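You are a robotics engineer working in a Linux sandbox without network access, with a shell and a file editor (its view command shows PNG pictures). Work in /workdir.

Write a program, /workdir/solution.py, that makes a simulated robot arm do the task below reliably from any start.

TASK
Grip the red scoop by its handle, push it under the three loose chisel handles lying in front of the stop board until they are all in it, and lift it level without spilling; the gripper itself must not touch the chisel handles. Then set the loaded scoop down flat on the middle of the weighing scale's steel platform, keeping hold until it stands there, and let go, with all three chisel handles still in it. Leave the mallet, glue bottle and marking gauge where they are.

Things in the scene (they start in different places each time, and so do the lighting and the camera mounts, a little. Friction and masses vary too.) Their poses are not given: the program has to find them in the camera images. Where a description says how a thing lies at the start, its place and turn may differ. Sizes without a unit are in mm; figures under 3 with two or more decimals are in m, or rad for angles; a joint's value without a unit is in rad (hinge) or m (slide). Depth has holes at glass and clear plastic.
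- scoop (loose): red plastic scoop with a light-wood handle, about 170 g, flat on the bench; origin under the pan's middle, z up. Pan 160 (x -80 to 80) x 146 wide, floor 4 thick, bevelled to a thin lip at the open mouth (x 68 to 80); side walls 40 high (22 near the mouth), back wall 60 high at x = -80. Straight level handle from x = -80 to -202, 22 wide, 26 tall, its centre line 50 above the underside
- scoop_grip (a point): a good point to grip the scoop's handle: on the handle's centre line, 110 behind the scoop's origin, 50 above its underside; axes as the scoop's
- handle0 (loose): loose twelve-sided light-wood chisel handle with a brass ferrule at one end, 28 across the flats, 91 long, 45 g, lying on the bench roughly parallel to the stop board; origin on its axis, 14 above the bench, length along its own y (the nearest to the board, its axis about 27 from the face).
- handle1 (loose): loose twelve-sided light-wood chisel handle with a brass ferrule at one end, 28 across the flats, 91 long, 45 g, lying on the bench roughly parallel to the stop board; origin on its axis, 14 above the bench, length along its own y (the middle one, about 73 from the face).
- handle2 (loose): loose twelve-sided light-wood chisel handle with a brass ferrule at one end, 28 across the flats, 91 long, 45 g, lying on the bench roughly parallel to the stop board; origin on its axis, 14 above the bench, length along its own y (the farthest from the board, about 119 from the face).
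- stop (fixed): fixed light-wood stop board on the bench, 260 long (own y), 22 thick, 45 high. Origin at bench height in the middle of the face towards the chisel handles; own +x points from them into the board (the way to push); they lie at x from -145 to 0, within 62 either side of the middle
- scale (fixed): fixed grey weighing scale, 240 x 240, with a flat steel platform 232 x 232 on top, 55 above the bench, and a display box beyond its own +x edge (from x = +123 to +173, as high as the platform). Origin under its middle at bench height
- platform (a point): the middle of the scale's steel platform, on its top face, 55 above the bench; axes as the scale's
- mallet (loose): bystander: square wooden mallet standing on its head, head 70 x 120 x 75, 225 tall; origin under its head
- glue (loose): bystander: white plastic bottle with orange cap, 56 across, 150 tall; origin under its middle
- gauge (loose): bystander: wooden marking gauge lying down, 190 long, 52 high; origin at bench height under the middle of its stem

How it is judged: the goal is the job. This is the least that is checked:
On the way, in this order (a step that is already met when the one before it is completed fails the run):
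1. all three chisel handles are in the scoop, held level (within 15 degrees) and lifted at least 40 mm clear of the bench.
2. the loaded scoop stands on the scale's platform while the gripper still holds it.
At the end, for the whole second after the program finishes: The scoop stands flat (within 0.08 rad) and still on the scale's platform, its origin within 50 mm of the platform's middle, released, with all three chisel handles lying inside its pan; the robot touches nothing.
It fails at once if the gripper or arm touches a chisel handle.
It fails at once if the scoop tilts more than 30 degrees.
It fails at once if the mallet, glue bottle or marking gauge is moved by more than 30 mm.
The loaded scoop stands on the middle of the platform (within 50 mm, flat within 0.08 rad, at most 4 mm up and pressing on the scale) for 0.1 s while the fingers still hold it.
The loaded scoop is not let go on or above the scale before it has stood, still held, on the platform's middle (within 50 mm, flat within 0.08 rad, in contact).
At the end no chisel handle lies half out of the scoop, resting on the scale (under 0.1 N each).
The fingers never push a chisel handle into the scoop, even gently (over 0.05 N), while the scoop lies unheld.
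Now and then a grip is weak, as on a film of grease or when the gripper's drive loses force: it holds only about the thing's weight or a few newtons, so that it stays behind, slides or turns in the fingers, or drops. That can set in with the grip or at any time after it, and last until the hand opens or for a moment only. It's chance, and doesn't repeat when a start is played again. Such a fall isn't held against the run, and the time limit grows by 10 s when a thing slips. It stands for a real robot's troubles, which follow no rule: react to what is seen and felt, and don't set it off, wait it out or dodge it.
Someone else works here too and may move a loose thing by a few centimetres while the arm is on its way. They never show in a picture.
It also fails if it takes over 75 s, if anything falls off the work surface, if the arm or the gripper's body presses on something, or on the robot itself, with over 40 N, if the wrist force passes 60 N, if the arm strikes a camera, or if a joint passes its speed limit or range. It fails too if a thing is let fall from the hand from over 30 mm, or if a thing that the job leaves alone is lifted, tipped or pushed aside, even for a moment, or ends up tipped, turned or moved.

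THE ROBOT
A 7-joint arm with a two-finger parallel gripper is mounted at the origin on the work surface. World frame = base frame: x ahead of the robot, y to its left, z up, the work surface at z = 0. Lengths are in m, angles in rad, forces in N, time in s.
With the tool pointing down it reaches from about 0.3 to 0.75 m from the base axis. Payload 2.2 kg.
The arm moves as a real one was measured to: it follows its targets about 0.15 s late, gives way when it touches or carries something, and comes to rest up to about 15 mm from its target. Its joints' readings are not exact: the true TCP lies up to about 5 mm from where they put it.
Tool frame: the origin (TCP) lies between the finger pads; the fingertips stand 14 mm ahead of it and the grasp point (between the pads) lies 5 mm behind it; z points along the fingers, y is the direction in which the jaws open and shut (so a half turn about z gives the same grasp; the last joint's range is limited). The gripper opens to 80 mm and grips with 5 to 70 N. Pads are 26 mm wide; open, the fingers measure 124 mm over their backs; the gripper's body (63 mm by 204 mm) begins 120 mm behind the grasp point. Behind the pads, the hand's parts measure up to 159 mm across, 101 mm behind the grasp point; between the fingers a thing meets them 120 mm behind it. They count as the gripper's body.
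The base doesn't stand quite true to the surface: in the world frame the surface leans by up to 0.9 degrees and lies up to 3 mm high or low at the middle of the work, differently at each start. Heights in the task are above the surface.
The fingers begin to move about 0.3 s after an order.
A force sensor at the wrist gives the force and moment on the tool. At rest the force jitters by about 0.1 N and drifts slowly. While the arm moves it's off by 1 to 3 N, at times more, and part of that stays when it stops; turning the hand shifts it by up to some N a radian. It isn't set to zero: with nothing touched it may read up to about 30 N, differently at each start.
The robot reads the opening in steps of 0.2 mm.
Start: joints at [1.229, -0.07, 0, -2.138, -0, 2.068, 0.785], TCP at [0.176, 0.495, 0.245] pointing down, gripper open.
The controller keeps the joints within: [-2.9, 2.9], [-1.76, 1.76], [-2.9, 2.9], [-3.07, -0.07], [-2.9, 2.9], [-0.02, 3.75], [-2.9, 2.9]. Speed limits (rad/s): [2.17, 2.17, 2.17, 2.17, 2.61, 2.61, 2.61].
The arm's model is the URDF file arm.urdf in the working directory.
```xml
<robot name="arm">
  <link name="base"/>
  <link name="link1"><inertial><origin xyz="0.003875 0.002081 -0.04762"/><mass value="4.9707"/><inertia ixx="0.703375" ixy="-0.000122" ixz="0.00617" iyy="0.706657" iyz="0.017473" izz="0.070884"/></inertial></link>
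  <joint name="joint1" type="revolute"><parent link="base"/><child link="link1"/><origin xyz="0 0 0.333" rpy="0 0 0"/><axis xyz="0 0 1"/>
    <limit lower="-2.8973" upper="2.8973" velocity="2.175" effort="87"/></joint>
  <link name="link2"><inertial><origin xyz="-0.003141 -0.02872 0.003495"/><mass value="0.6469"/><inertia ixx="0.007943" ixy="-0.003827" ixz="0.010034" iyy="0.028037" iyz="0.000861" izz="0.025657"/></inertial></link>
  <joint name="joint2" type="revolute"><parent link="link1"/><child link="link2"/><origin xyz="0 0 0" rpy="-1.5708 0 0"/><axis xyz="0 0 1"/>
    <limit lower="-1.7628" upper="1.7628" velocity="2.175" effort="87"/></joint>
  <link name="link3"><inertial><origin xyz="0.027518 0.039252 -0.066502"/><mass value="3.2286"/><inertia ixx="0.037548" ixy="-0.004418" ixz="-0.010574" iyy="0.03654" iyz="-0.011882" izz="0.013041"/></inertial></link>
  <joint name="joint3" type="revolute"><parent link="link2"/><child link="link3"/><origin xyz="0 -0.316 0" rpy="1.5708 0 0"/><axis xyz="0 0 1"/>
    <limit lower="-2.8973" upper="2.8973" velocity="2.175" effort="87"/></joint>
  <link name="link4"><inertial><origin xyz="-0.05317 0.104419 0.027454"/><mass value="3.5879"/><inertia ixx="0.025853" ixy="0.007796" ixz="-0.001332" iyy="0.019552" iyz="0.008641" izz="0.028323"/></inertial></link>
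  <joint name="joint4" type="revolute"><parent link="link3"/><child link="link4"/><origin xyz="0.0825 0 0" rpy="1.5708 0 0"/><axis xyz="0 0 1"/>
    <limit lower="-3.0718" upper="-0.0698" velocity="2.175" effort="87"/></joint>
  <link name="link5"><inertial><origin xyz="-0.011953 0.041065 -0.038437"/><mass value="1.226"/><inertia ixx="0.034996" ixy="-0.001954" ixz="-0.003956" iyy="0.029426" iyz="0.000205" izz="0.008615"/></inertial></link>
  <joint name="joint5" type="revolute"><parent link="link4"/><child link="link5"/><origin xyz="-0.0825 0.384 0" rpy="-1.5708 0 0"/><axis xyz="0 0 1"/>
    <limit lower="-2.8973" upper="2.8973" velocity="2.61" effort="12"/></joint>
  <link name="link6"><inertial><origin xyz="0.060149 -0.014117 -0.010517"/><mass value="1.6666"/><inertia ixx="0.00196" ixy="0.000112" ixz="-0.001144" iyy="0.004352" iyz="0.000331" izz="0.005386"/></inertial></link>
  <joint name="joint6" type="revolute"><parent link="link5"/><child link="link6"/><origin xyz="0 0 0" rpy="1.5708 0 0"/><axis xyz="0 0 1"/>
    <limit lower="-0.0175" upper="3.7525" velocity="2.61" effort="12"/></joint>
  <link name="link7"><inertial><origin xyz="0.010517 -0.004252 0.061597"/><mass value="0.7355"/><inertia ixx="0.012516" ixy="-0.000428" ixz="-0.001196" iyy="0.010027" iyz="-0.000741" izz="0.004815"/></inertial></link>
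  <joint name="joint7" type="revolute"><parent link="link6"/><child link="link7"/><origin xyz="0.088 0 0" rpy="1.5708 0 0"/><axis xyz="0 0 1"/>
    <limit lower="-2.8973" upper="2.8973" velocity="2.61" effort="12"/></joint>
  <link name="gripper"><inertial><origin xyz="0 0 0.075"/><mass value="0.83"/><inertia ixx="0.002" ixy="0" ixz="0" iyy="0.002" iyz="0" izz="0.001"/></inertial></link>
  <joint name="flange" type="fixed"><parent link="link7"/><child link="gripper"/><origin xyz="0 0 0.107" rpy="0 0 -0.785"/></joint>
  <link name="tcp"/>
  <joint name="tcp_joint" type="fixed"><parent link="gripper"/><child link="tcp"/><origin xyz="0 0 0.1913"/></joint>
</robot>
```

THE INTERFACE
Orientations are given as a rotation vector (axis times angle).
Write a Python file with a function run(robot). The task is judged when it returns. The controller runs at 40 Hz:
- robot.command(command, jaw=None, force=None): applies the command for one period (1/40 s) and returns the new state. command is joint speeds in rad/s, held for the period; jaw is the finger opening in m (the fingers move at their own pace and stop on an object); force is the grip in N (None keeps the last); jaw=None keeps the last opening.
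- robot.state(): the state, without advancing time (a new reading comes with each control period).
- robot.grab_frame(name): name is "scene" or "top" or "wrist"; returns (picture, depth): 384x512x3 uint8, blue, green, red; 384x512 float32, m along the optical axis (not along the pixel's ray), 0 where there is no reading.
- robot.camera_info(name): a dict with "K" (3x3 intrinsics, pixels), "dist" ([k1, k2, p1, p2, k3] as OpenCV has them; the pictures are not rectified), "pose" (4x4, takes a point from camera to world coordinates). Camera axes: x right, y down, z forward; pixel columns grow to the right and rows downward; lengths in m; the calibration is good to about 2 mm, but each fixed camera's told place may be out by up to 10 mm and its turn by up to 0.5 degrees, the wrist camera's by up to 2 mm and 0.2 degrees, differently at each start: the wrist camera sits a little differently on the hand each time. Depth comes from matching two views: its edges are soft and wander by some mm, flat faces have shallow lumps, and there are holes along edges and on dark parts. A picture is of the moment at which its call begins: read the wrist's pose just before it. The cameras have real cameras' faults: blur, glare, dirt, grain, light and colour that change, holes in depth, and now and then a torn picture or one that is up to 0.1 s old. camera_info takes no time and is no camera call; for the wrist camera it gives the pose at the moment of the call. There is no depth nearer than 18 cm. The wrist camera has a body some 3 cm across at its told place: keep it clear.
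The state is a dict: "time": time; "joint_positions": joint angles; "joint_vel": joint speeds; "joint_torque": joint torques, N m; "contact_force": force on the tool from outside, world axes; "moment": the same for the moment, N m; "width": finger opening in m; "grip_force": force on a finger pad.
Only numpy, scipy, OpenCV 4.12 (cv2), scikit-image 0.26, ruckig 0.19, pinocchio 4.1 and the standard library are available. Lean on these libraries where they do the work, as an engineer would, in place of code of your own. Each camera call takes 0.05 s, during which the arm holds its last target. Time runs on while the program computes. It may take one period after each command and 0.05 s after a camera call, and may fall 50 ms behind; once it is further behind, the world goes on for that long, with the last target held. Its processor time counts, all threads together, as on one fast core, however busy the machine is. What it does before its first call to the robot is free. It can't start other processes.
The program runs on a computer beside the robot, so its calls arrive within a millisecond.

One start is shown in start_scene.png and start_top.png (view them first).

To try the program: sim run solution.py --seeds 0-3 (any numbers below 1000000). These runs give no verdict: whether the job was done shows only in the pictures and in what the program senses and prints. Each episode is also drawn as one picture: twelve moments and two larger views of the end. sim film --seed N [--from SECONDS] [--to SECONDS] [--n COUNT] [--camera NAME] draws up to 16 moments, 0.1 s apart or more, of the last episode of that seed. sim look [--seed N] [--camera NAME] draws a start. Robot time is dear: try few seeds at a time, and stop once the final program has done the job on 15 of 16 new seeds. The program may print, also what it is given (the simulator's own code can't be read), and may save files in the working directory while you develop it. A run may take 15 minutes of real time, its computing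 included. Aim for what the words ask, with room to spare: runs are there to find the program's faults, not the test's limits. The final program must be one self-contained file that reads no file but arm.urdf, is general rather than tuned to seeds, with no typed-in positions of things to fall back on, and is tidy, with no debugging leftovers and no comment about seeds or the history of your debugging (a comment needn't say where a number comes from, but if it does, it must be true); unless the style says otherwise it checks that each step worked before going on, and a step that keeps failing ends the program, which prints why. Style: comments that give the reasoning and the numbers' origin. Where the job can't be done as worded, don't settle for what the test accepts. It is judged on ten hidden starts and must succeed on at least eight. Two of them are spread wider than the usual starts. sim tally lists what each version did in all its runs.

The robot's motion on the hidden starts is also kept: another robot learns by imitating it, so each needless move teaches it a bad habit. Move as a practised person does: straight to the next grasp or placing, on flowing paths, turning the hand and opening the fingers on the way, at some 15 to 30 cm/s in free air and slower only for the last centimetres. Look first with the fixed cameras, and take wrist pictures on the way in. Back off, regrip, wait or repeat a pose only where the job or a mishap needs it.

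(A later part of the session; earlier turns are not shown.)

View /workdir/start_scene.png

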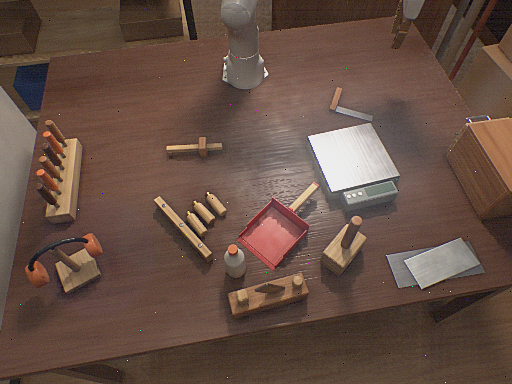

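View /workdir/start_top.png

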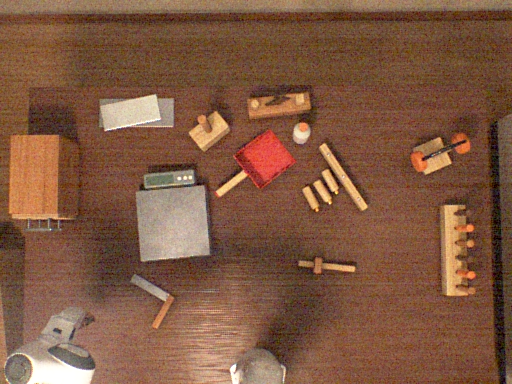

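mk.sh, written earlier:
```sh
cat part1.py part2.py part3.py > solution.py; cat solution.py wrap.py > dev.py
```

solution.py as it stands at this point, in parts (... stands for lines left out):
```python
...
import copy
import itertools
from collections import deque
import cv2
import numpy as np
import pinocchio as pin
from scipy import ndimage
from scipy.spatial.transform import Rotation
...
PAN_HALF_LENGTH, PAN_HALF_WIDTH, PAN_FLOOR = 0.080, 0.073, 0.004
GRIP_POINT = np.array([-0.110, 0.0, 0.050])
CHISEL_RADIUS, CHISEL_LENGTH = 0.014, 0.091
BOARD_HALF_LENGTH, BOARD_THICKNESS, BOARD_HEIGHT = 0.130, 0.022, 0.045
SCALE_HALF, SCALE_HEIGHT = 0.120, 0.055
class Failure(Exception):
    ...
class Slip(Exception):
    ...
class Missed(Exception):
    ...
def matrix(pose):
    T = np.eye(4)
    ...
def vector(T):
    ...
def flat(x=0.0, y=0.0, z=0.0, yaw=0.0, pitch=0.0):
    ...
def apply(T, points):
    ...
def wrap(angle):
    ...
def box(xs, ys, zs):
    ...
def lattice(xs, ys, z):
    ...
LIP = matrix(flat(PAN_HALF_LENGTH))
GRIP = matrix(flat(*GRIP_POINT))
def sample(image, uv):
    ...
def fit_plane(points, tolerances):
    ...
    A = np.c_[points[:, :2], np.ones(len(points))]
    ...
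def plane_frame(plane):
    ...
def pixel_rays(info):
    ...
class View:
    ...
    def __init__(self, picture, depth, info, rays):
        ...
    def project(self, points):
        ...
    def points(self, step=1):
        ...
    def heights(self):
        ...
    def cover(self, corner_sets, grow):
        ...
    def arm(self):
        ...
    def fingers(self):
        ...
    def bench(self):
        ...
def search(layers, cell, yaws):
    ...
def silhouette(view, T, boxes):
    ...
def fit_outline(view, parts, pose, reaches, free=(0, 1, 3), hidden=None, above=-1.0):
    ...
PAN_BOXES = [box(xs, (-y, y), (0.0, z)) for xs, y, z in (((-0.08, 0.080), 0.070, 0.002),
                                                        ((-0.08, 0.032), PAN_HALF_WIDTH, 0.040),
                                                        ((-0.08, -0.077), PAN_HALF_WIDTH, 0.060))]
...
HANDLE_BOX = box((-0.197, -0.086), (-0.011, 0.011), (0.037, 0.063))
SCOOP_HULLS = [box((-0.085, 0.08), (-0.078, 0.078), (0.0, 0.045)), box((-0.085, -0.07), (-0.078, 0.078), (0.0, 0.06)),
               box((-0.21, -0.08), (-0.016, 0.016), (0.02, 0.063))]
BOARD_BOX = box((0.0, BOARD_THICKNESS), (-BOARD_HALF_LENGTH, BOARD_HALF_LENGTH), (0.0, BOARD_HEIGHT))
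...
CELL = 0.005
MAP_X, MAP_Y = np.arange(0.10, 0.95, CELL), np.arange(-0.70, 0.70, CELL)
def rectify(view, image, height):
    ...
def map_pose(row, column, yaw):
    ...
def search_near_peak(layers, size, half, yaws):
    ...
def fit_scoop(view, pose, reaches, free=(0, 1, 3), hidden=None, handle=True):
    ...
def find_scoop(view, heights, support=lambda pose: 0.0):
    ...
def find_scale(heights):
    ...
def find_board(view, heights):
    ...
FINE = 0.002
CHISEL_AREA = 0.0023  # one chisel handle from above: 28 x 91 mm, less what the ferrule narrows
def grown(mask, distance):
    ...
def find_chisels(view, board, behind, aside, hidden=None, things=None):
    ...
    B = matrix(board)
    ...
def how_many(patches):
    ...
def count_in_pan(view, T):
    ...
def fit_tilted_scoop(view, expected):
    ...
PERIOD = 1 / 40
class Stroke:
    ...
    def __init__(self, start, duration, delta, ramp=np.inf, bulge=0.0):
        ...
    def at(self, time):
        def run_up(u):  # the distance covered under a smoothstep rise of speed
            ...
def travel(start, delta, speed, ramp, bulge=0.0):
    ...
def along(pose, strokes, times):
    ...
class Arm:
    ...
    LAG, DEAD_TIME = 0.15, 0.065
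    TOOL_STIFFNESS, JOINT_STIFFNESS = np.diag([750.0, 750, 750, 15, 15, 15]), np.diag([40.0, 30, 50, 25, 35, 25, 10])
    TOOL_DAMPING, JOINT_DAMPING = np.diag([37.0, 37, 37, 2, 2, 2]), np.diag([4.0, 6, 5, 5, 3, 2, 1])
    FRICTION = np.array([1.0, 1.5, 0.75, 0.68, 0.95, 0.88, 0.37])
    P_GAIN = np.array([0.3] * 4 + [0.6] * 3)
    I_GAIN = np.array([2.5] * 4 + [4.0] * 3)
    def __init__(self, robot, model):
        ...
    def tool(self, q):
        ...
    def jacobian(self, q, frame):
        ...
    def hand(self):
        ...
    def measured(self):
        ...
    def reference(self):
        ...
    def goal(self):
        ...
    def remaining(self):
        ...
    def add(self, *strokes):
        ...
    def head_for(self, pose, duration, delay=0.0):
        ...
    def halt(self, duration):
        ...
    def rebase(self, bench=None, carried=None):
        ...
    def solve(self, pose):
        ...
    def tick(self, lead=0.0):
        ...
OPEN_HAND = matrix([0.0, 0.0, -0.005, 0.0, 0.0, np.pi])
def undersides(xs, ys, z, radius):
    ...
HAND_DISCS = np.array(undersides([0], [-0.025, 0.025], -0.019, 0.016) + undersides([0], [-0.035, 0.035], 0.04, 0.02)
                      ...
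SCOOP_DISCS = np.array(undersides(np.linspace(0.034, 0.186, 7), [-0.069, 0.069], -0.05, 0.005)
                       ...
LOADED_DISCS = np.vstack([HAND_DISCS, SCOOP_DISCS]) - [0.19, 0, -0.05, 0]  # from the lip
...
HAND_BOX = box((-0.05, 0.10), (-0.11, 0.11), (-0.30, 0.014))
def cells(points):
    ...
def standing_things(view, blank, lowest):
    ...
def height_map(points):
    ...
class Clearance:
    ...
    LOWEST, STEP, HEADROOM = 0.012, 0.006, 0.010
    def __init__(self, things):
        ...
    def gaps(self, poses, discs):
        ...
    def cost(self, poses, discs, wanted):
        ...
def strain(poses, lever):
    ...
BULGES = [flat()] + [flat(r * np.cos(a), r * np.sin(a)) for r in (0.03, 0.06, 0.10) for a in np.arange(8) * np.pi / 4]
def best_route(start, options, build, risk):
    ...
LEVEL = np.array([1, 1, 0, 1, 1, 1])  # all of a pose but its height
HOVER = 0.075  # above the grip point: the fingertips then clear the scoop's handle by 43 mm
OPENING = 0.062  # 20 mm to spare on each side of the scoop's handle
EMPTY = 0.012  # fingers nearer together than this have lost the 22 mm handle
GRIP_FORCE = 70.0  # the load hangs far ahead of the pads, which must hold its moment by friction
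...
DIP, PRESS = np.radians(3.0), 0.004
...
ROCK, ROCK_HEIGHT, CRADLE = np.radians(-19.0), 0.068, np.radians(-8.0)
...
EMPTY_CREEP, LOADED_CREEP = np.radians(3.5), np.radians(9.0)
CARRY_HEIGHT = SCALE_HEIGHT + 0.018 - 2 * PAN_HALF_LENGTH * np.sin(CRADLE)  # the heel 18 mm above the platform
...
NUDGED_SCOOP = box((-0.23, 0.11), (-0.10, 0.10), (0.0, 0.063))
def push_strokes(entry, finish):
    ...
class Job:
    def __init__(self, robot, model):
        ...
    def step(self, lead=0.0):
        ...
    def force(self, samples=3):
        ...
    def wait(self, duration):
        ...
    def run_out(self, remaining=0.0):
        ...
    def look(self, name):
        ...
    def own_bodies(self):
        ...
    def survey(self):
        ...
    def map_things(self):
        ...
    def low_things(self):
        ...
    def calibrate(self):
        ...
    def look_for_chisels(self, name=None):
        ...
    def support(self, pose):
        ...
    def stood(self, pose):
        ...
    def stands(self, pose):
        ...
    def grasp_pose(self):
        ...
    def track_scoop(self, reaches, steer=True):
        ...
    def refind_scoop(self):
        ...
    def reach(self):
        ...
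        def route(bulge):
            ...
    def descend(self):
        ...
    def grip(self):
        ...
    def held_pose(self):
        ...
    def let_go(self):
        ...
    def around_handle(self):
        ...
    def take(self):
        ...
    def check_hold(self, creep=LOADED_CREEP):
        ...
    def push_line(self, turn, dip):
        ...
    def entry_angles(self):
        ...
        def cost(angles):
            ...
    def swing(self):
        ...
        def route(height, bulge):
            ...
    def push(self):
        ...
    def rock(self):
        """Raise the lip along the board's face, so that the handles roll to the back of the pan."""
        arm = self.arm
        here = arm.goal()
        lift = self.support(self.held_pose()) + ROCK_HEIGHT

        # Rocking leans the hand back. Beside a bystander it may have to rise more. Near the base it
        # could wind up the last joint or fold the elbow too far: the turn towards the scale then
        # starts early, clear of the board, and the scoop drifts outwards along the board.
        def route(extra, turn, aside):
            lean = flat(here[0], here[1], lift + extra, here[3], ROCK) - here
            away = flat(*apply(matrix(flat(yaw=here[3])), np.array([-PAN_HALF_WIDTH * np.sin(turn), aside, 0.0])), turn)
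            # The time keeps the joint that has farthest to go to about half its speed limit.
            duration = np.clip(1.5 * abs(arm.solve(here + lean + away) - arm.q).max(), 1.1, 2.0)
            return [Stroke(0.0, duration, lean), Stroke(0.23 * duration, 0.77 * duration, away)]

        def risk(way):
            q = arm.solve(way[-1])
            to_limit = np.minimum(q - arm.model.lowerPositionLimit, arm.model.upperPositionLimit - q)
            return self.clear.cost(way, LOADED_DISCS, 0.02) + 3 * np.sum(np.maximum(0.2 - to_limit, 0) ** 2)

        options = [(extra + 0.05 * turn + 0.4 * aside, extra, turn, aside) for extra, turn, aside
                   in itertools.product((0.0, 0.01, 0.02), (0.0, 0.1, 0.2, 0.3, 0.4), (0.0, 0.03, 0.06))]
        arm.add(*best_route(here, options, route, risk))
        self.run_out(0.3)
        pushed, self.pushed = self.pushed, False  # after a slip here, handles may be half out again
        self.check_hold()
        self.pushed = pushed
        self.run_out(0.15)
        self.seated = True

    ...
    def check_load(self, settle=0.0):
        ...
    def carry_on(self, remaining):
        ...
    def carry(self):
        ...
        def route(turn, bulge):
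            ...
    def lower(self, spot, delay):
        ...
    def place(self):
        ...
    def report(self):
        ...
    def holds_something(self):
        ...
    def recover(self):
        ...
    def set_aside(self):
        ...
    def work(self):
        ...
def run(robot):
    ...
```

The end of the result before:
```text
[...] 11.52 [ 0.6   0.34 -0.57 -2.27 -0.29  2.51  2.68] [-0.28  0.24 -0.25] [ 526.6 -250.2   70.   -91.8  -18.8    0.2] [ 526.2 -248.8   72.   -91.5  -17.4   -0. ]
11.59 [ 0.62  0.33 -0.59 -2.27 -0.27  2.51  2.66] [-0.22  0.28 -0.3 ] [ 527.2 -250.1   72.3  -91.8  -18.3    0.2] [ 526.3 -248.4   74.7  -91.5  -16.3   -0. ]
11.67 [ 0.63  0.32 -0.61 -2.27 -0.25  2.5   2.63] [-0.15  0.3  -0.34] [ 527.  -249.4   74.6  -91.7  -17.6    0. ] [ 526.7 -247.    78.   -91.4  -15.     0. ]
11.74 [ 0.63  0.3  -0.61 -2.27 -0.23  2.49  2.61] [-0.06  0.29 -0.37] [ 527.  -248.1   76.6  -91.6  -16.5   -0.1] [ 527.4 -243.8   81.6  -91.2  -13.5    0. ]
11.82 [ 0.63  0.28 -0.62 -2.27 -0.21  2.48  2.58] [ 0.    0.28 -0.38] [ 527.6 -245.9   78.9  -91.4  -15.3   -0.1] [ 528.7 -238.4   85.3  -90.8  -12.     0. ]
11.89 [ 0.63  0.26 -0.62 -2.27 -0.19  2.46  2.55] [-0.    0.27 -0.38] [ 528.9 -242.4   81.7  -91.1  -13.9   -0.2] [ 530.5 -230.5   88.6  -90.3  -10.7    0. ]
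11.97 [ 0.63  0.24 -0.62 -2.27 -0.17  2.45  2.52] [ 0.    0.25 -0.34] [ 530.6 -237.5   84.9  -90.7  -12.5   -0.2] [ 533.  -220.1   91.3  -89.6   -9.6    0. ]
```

```bash
cd /workdir && sed -i 's/0.05 \* turn + 0.4 \* aside/0.05 * turn + 0.9 * aside/' part3.py && python3 - <<'E'
s=open('/workdir/part3.py').read()
a="starts early, clear of the board, and the scoop drifts outwards along the board."
assert a in s
open('/workdir/part3.py','w').write(s.replace(a,"starts early, clear of the board, and if that is not enough the scoop drifts outwards."))
E
sh mk.sh && python3 rk.py | cut -c1-170 && sim run solution.py --seeds 200-203
```

```text
cpu 0.040 shift [0.05 0.03 0.07] (0.39, -0.22, -65) T 1.40 turn 0.00 speed 0.55 q7 2.73 q4 -2.99 q0 [-2.96  1.81] err [13.3   2.91  9.96  0.22  0.69  1.06]
cpu 0.040 shift [-0.    0.01  0.09] (0.39, -0.22, -80) T 1.12 turn 0.10 speed 0.53 q7 2.75 q4 -2.95 q0 [-2.84  2.05] err [0. 0. 0. 0. 0. 0.]
cpu 0.074 shift [0.03 0.03 0.09] (0.39, -0.22, -95) T 1.28 turn 0.40 speed 0.48 q7 2.78 q4 -2.86 q0 [-2.7   2.27] err [0. 0. 0. 0. 0. 0.]
cpu 0.075 shift [0.07 0.01 0.07] (0.39, -0.22, -110) T 1.10 turn 0.40 speed 0.43 q7 2.82 q4 -2.56 q0 [-2.56  2.46] err [5.79 0.37 0.03 1.84 0.01 0.6 ]
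cpu 0.044 shift [0.05 0.03 0.07] (0.39, -0.28, -65) T 1.48 turn 0.00 speed 0.56 q7 2.64 q4 -2.99 q0 [-2.91  1.65] err [0. 0. 0. 0. 0. 0.]
cpu 0.013 shift [0.   0.   0.08] (0.39, -0.28, -80) T 1.33 turn 0.00 speed 0.53 q7 2.74 q4 -2.87 q0 [-2.8   1.89] err [0. 0. 0. 0. 0. 0.]
cpu 0.038 shift [0.   0.02 0.09] (0.39, -0.28, -95) T 1.35 turn 0.30 speed 0.51 q7 2.74 q4 -2.89 q0 [-2.66  2.12] err [0. 0. 0. 0. 0. 0.]
cpu 0.069 shift [0.07 0.01 0.07] (0.39, -0.28, -110) T 1.18 turn 0.40 speed 0.46 q7 2.77 q4 -2.57 q0 [-2.52  2.33] err [0. 0. 0. 0. 0. 0.]
cpu 0.014 shift [0.   0.   0.07] (0.42, -0.22, -65) T 1.40 turn 0.00 speed 0.54 q7 2.70 q4 -2.97 q0 [-2.87  1.78] err [0. 0. 0. 0. 0. 0.]
cpu 0.028 shift [-0.    0.01  0.08] (0.42, -0.22, -80) T 1.33 turn 0.20 speed 0.52 q7 2.73 q4 -2.93 q0 [-2.75  2.02] err [0. 0. 0. 0. 0. 0.]
cpu 0.057 shift [0.   0.03 0.09] (0.42, -0.22, -95) T 1.35 turn 0.40 speed 0.49 q7 2.79 q4 -2.86 q0 [-2.61  2.25] err [0. 0. 0. 0. 0. 0.]
cpu 0.068 shift [0.07 0.01 0.07] (0.42, -0.22, -110) T 1.10 turn 0.40 speed 0.4 q7 2.77 q4 -2.46 q0 [-2.46  2.44] err [0. 0. 0. 0. 0. 0.]
cpu 0.015 shift [0.   0.   0.07] (0.42, -0.28, -65) T 1.45 turn 0.00 speed 0.57 q7 2.60 q4 -2.96 q0 [-2.82  1.62] err [0. 0. 0. 0. 0. 0.]
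cpu 0.003 shift [-0.    0.01  0.07] (0.42, -0.28, -80) T 1.43 turn 0.10 speed 0.54 q7 2.73 q4 -2.85 q0 [-2.71  1.87] err [0. 0. 0. 0. 0. 0.]
cpu 0.018 shift [0.   0.03 0.08] (0.42, -0.28, -95) T 1.53 turn 0.40 speed 0.51 q7 2.72 q4 -2.87 q0 [-2.57  2.1 ] err [0. 0. 0. 0. 0. 0.]
cpu 0.059 shift [0.04 0.02 0.07] (0.42, -0.28, -110) T 1.20 turn 0.40 speed 0.47 q7 2.78 q4 -2.56 q0 [-2.42  2.31] err [0. 0. 0. 0. 0. 0.]
cpu 0.002 shift [0.   0.   0.07] (0.46, -0.22, -65) T 1.43 turn 0.00 speed 0.55 q7 2.69 q4 -2.85 q0 [-2.75  1.74] err [0. 0. 0. 0. 0. 0.]
cpu 0.007 shift [-0.    0.02  0.07] (0.46, -0.22, -80) T 1.55 turn 0.30 speed 0.52 q7 2.72 q4 -2.88 q0 [-2.62  1.99] err [0. 0. 0. 0. 0. 0.]
cpu 0.042 shift [0.   0.03 0.09] (0.46, -0.22, -95) T 1.38 turn 0.40 speed 0.5 q7 2.76 q4 -2.74 q0 [-2.47  2.22] err [0. 0. 0. 0. 0. 0.]
cpu 0.054 shift [0.04 0.02 0.07] (0.46, -0.22, -110) T 1.10 turn 0.40 speed 0.4 q7 2.75 q4 -2.42 q0 [-2.32  2.42] err [0. 0. 0. 0. 0. 0.]
cpu 0.002 shift [0.   0.   0.07] (0.46, -0.28, -65) T 1.50 turn 0.00 speed 0.58 q7 2.58 q4 -2.84 q0 [-2.7   1.59] err [0. 0. 0. 0. 0. 0.]
cpu 0.001 shift [0.   0.   0.07] (0.46, -0.28, -80) T 1.33 turn 0.00 speed 0.54 q7 2.72 q4 -2.66 q0 [-2.58  1.85] err [0. 0. 0. 0. 0. 0.]
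cpu 0.008 shift [0.   0.02 0.07] (0.46, -0.28, -95) T 1.43 turn 0.30 speed 0.51 q7 2.74 q4 -2.68 q0 [-2.44  2.08] err [0. 0. 0. 0. 0. 0.]
cpu 0.020 shift [0.01 0.03 0.07] (0.46, -0.28, -110) T 1.20 turn 0.40 speed 0.48 q7 2.76 q4 -2.52 q0 [-2.28  2.3 ] err [0. 0. 0. 0. 0. 0.]
seed 200: ran (18.41 s, 0.11 s of it while the program computed)
  peaks (forces smoothed over 0.04 s; joint_speed as a share of its limit): {'wrist_N': 8.6, 'joint_speed': 0.4}
  printed:
    Done: the scoop stands 1 mm from the platform's middle with three chisel handles in it.
seed 201: ran (18.29 s, 0.14 s of it while the program computed)
  peaks (forces smoothed over 0.04 s; joint_speed as a share of its limit): {'wrist_N': 7.84, 'joint_speed': 0.36}
  printed:
    Done: the scoop stands 1 mm from the platform's middle with three chisel handles in it.
seed 202: ran (18.17 s, 0.09 s of it while the program computed)
  peaks (forces smoothed over 0.04 s; joint_speed as a share of its limit): {'wrist_N': 7.55, 'joint_speed': 0.35}
  printed:
    Done: the scoop stands 1 mm from the platform's middle with three chisel handles in it.
seed 203: ran (18.5 s, 0.1 s of it while the program computed)
  peaks (forces smoothed over 0.04 s; joint_speed as a share of its limit): {'wrist_N': 7.36, 'joint_speed': 0.35}; upsets: ['scoop was moved 23 mm at 2.4 s']
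  printed:
    Done: the scoop stands 0 mm from the platform's middle with three chisel handles in it.
seed 200 drawn, picture: /workdir/pics/film_43_200.png
seed 201 drawn, picture: /workdir/pics/film_43_201.png
seed 202 drawn, picture: /workdir/pics/film_43_202.png
seed 203 drawn, picture: /workdir/pics/film_43_203.png
4 run
```

```bash
cd /workdir && cat > ends.py <<'E'
import sys,glob,cv2,numpy as np,os
ims=[]
for s in sys.argv[1:]:
    f=max(glob.glob('pics/film_*_%s.png'%s),key=os.path.getmtime); im=cv2.imread(f)
    row=np.hstack([cv2.resize(im[:225,:300],(400,300)),cv2.resize(im[450:675,900:],(400,300)),cv2.resize(im[675:],(800,300),interpolation=cv2.INTER_AREA)])
    cv2.putText(row,s,(5,290),0,.9,(0,255,255),2); ims.append(row)
cv2.imwrite('m.png',np.vstack(ims))
E
python3 ends.py 200 201 202 203; sim run solution.py --seeds 204-207
```

View /workdir/m.png

```text
seed 204: ran (17.81 s, 0.11 s of it while the program computed)
  peaks (forces smoothed over 0.04 s; joint_speed as a share of its limit): {'wrist_N': 9.15, 'joint_speed': 0.43}
  printed:
    Done: the scoop stands 1 mm from the platform's middle with three chisel handles in it.
seed 205: ran (19.6 s, 0.25 s of it while the program computed)
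  peaks (forces smoothed over 0.04 s; joint_speed as a share of its limit): {'wrist_N': 6.63, 'joint_speed': 0.34}; upsets: ['scoop was moved 21 mm at 2.6 s']
  printed:
    Done: the scoop stands 1 mm from the platform's middle with three chisel handles in it.
seed 206: ran (18.62 s, 0.24 s of it while the program computed)
  peaks (forces smoothed over 0.04 s; joint_speed as a share of its limit): {'wrist_N': 8.4, 'joint_speed': 0.38}; upsets: ['scoop was moved 22 mm at 2.8 s']
  printed:
    Done: the scoop stands 1 mm from the platform's middle with three chisel handles in it.
seed 207: ran (19.22 s, 0.2 s of it while the program computed)
  peaks (forces smoothed over 0.04 s; joint_speed as a share of its limit): {'wrist_N': 8.78, 'joint_speed': 0.37}; upsets: ['scoop was moved 16 mm at 2.0 s']
  printed:
    Done: the scoop stands 1 mm from the platform's middle with three chisel handles in it.
seed 204 drawn, picture: /workdir/pics/film_47_204.png
seed 205 drawn, picture: /workdir/pics/film_47_205.png
seed 206 drawn, picture: /workdir/pics/film_47_206.png
seed 207 drawn, picture: /workdir/pics/film_47_207.png
4 run
```

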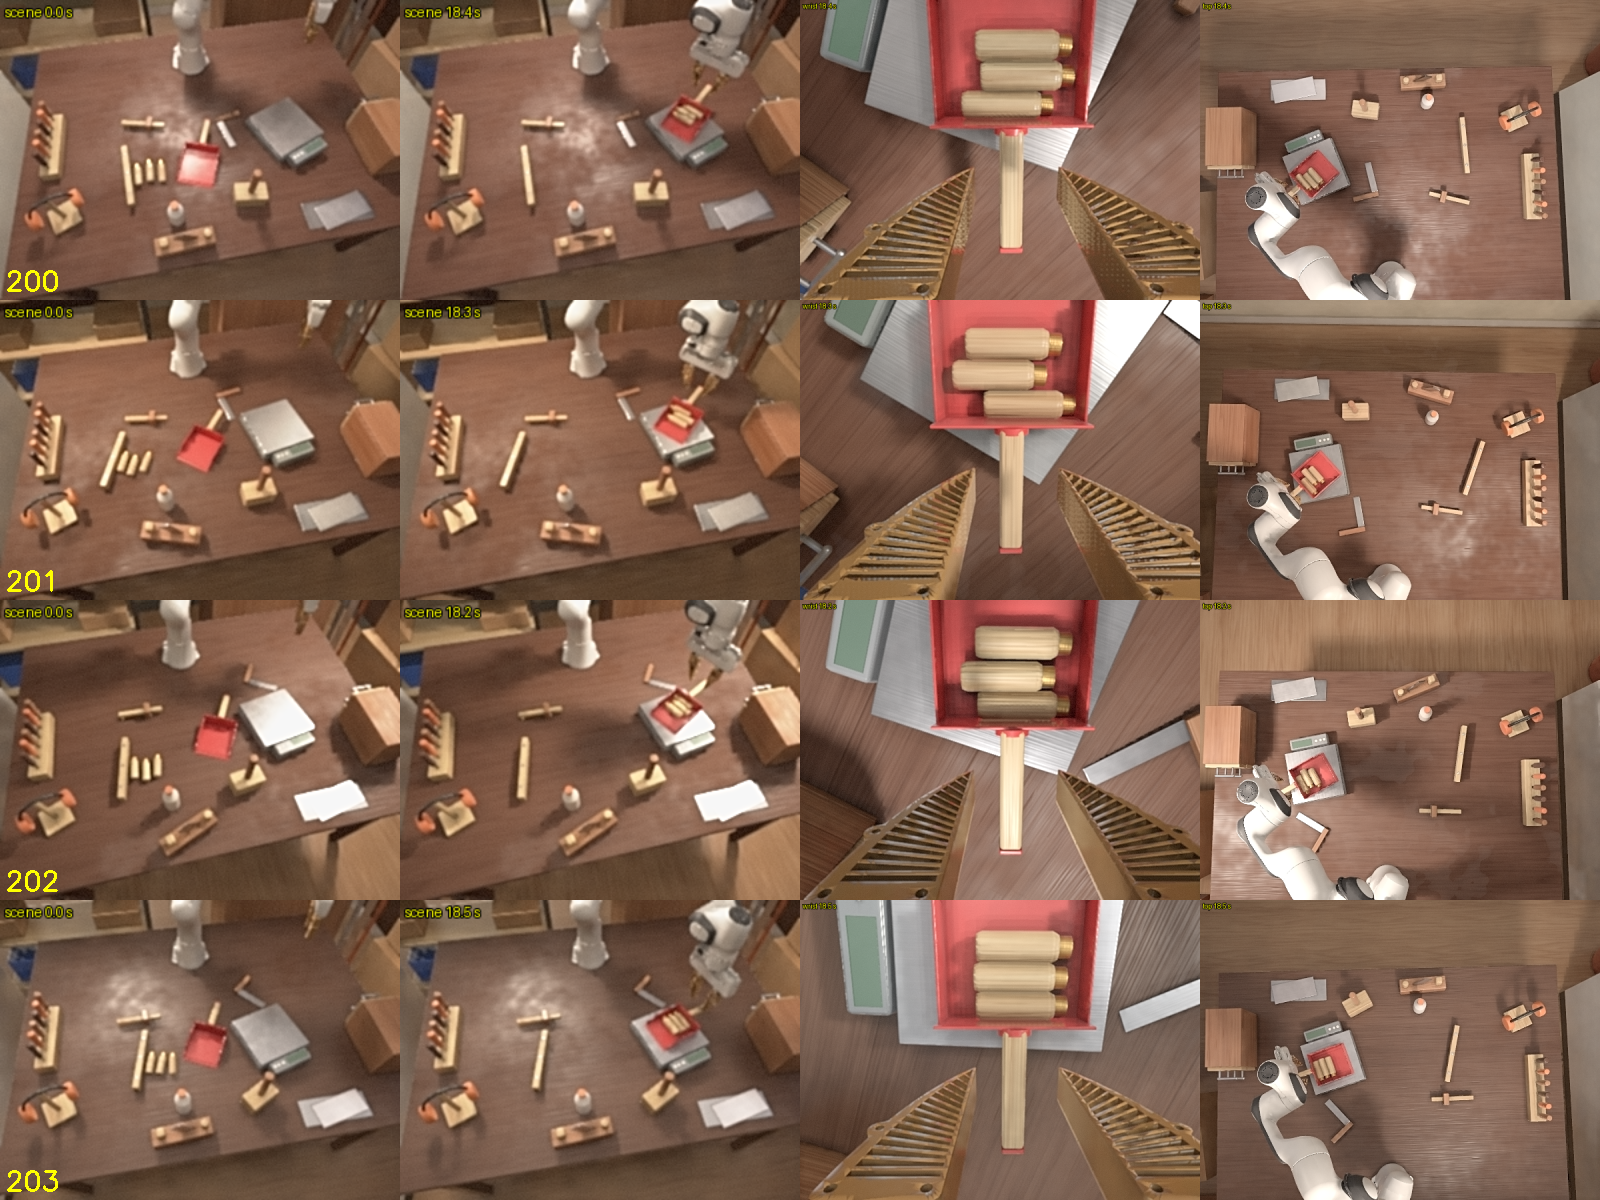

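```bash
cd /workdir && python3 ends.py 204 205 206 207; sim run solution.py --seeds 208-211
```

View /workdir/m.png

```text
seed 208: ran (18.27 s, 0.1 s of it while the program computed)
  peaks (forces smoothed over 0.04 s; joint_speed as a share of its limit): {'wrist_N': 8.92, 'joint_speed': 0.52}
  printed:
    Done: the scoop stands 1 mm from the platform's middle with three chisel handles in it.
seed 209: ran (17.9 s, 0.15 s of it while the program computed)
  peaks (forces smoothed over 0.04 s; joint_speed as a share of its limit): {'wrist_N': 7.56, 'joint_speed': 0.3}
  printed:
    Done: the scoop stands 1 mm from the platform's middle with three chisel handles in it.
seed 210: ran (19.67 s, 0.1 s of it while the program computed)
  peaks (forces smoothed over 0.04 s; joint_speed as a share of its limit): {'wrist_N': 14.39, 'joint_speed': 0.54}; upsets: ['scoop was moved 23 mm at 2.6 s']
  printed:
    Done: the scoop stands 1 mm from the platform's middle with three chisel handles in it.
seed 211: ran (19.52 s, 0.07 s of it while the program computed)
  peaks (forces smoothed over 0.04 s; joint_speed as a share of its limit): {'wrist_N': 7.83, 'joint_speed': 0.33}; upsets: ['scoop was moved 22 mm at 2.7 s']
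  printed:
    Done: the scoop stands 0 mm from the platform's middle with three chisel handles in it.
seed 208 drawn, picture: /workdir/pics/film_51_208.png
seed 209 drawn, picture: /workdir/pics/film_51_209.png
seed 210 drawn, picture: /workdir/pics/film_51_210.png
seed 211 drawn, picture: /workdir/pics/film_51_211.png
4 run
```

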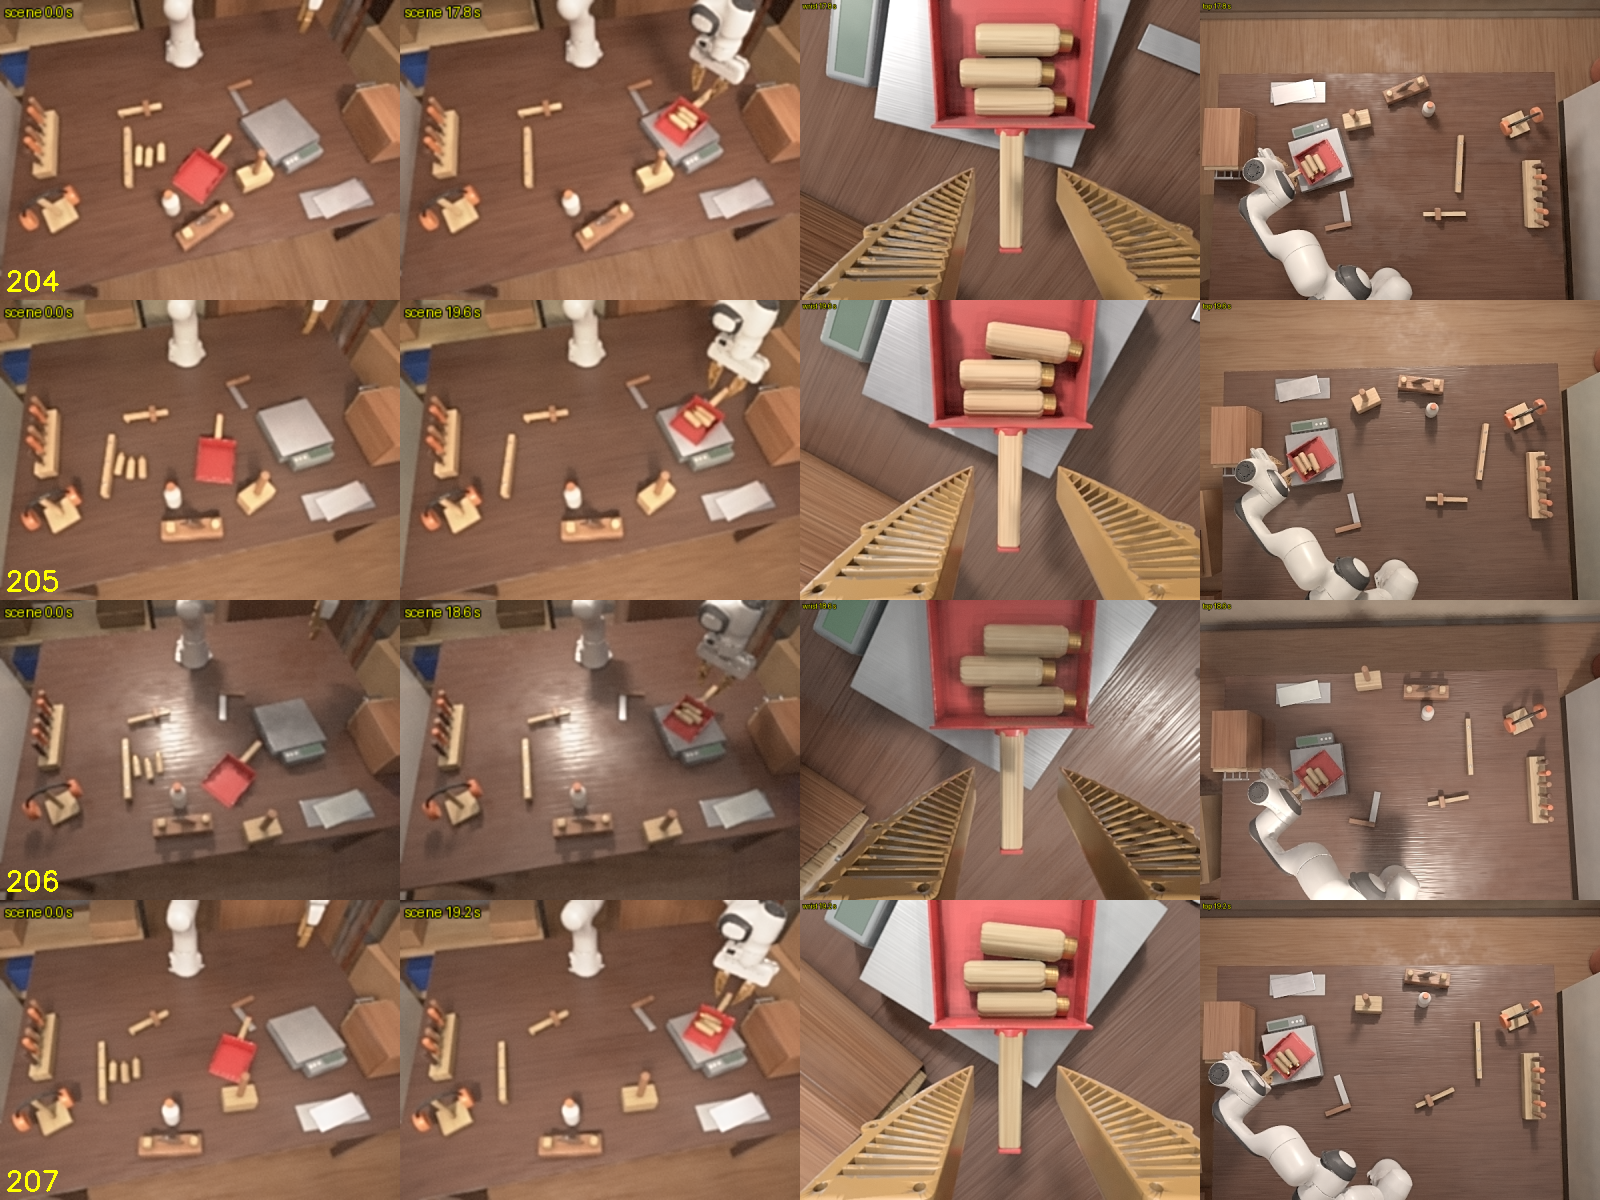

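```bash
cd /workdir && python3 ends.py 208 209 210 211; sim run solution.py --seeds 212-215
```

View /workdir/m.png

View /workdir/pics/film_51_210.png

```text
seed 212: ran (25.04 s, 0.12 s of it while the program computed)
  peaks (forces smoothed over 0.04 s; joint_speed as a share of its limit): {'wrist_N': 8.5, 'joint_speed': 0.42}
  printed:
    Slip: the scoop slid 1 mm and turned 4 degrees.
    Slip: the grip went weak or empty.
    Done: the scoop stands 1 mm from the platform's middle with three chisel handles in it.
seed 213: ran (19.18 s, 0.13 s of it while the program computed)
  peaks (forces smoothed over 0.04 s; joint_speed as a share of its limit): {'wrist_N': 7.91, 'joint_speed': 0.37}
  printed:
    Done: the scoop stands 1 mm from the platform's middle with three chisel handles in it.
seed 214: ran (19.05 s, 0.15 s of it while the program computed)
  peaks (forces smoothed over 0.04 s; joint_speed as a share of its limit): {'wrist_N': 7.95, 'joint_speed': 0.47}; upsets: ['scoop was moved 24 mm at 2.4 s']
  printed:
    Done: the scoop stands 2 mm from the platform's middle with three chisel handles in it.
seed 215: ran (18.86 s, 0.16 s of it while the program computed)
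  peaks (forces smoothed over 0.04 s; joint_speed as a share of its limit): {'wrist_N': 8.7, 'joint_speed': 0.39}; upsets: ['scoop was moved 25 mm at 2.4 s']
  printed:
    Done: the scoop stands 2 mm from the platform's middle with three chisel handles in it.
seed 212 drawn, picture: /workdir/pics/film_55_212.png
seed 213 drawn, picture: /workdir/pics/film_55_213.png
seed 214 drawn, picture: /workdir/pics/film_55_214.png
seed 215 drawn, picture: /workdir/pics/film_55_215.png
4 run
```

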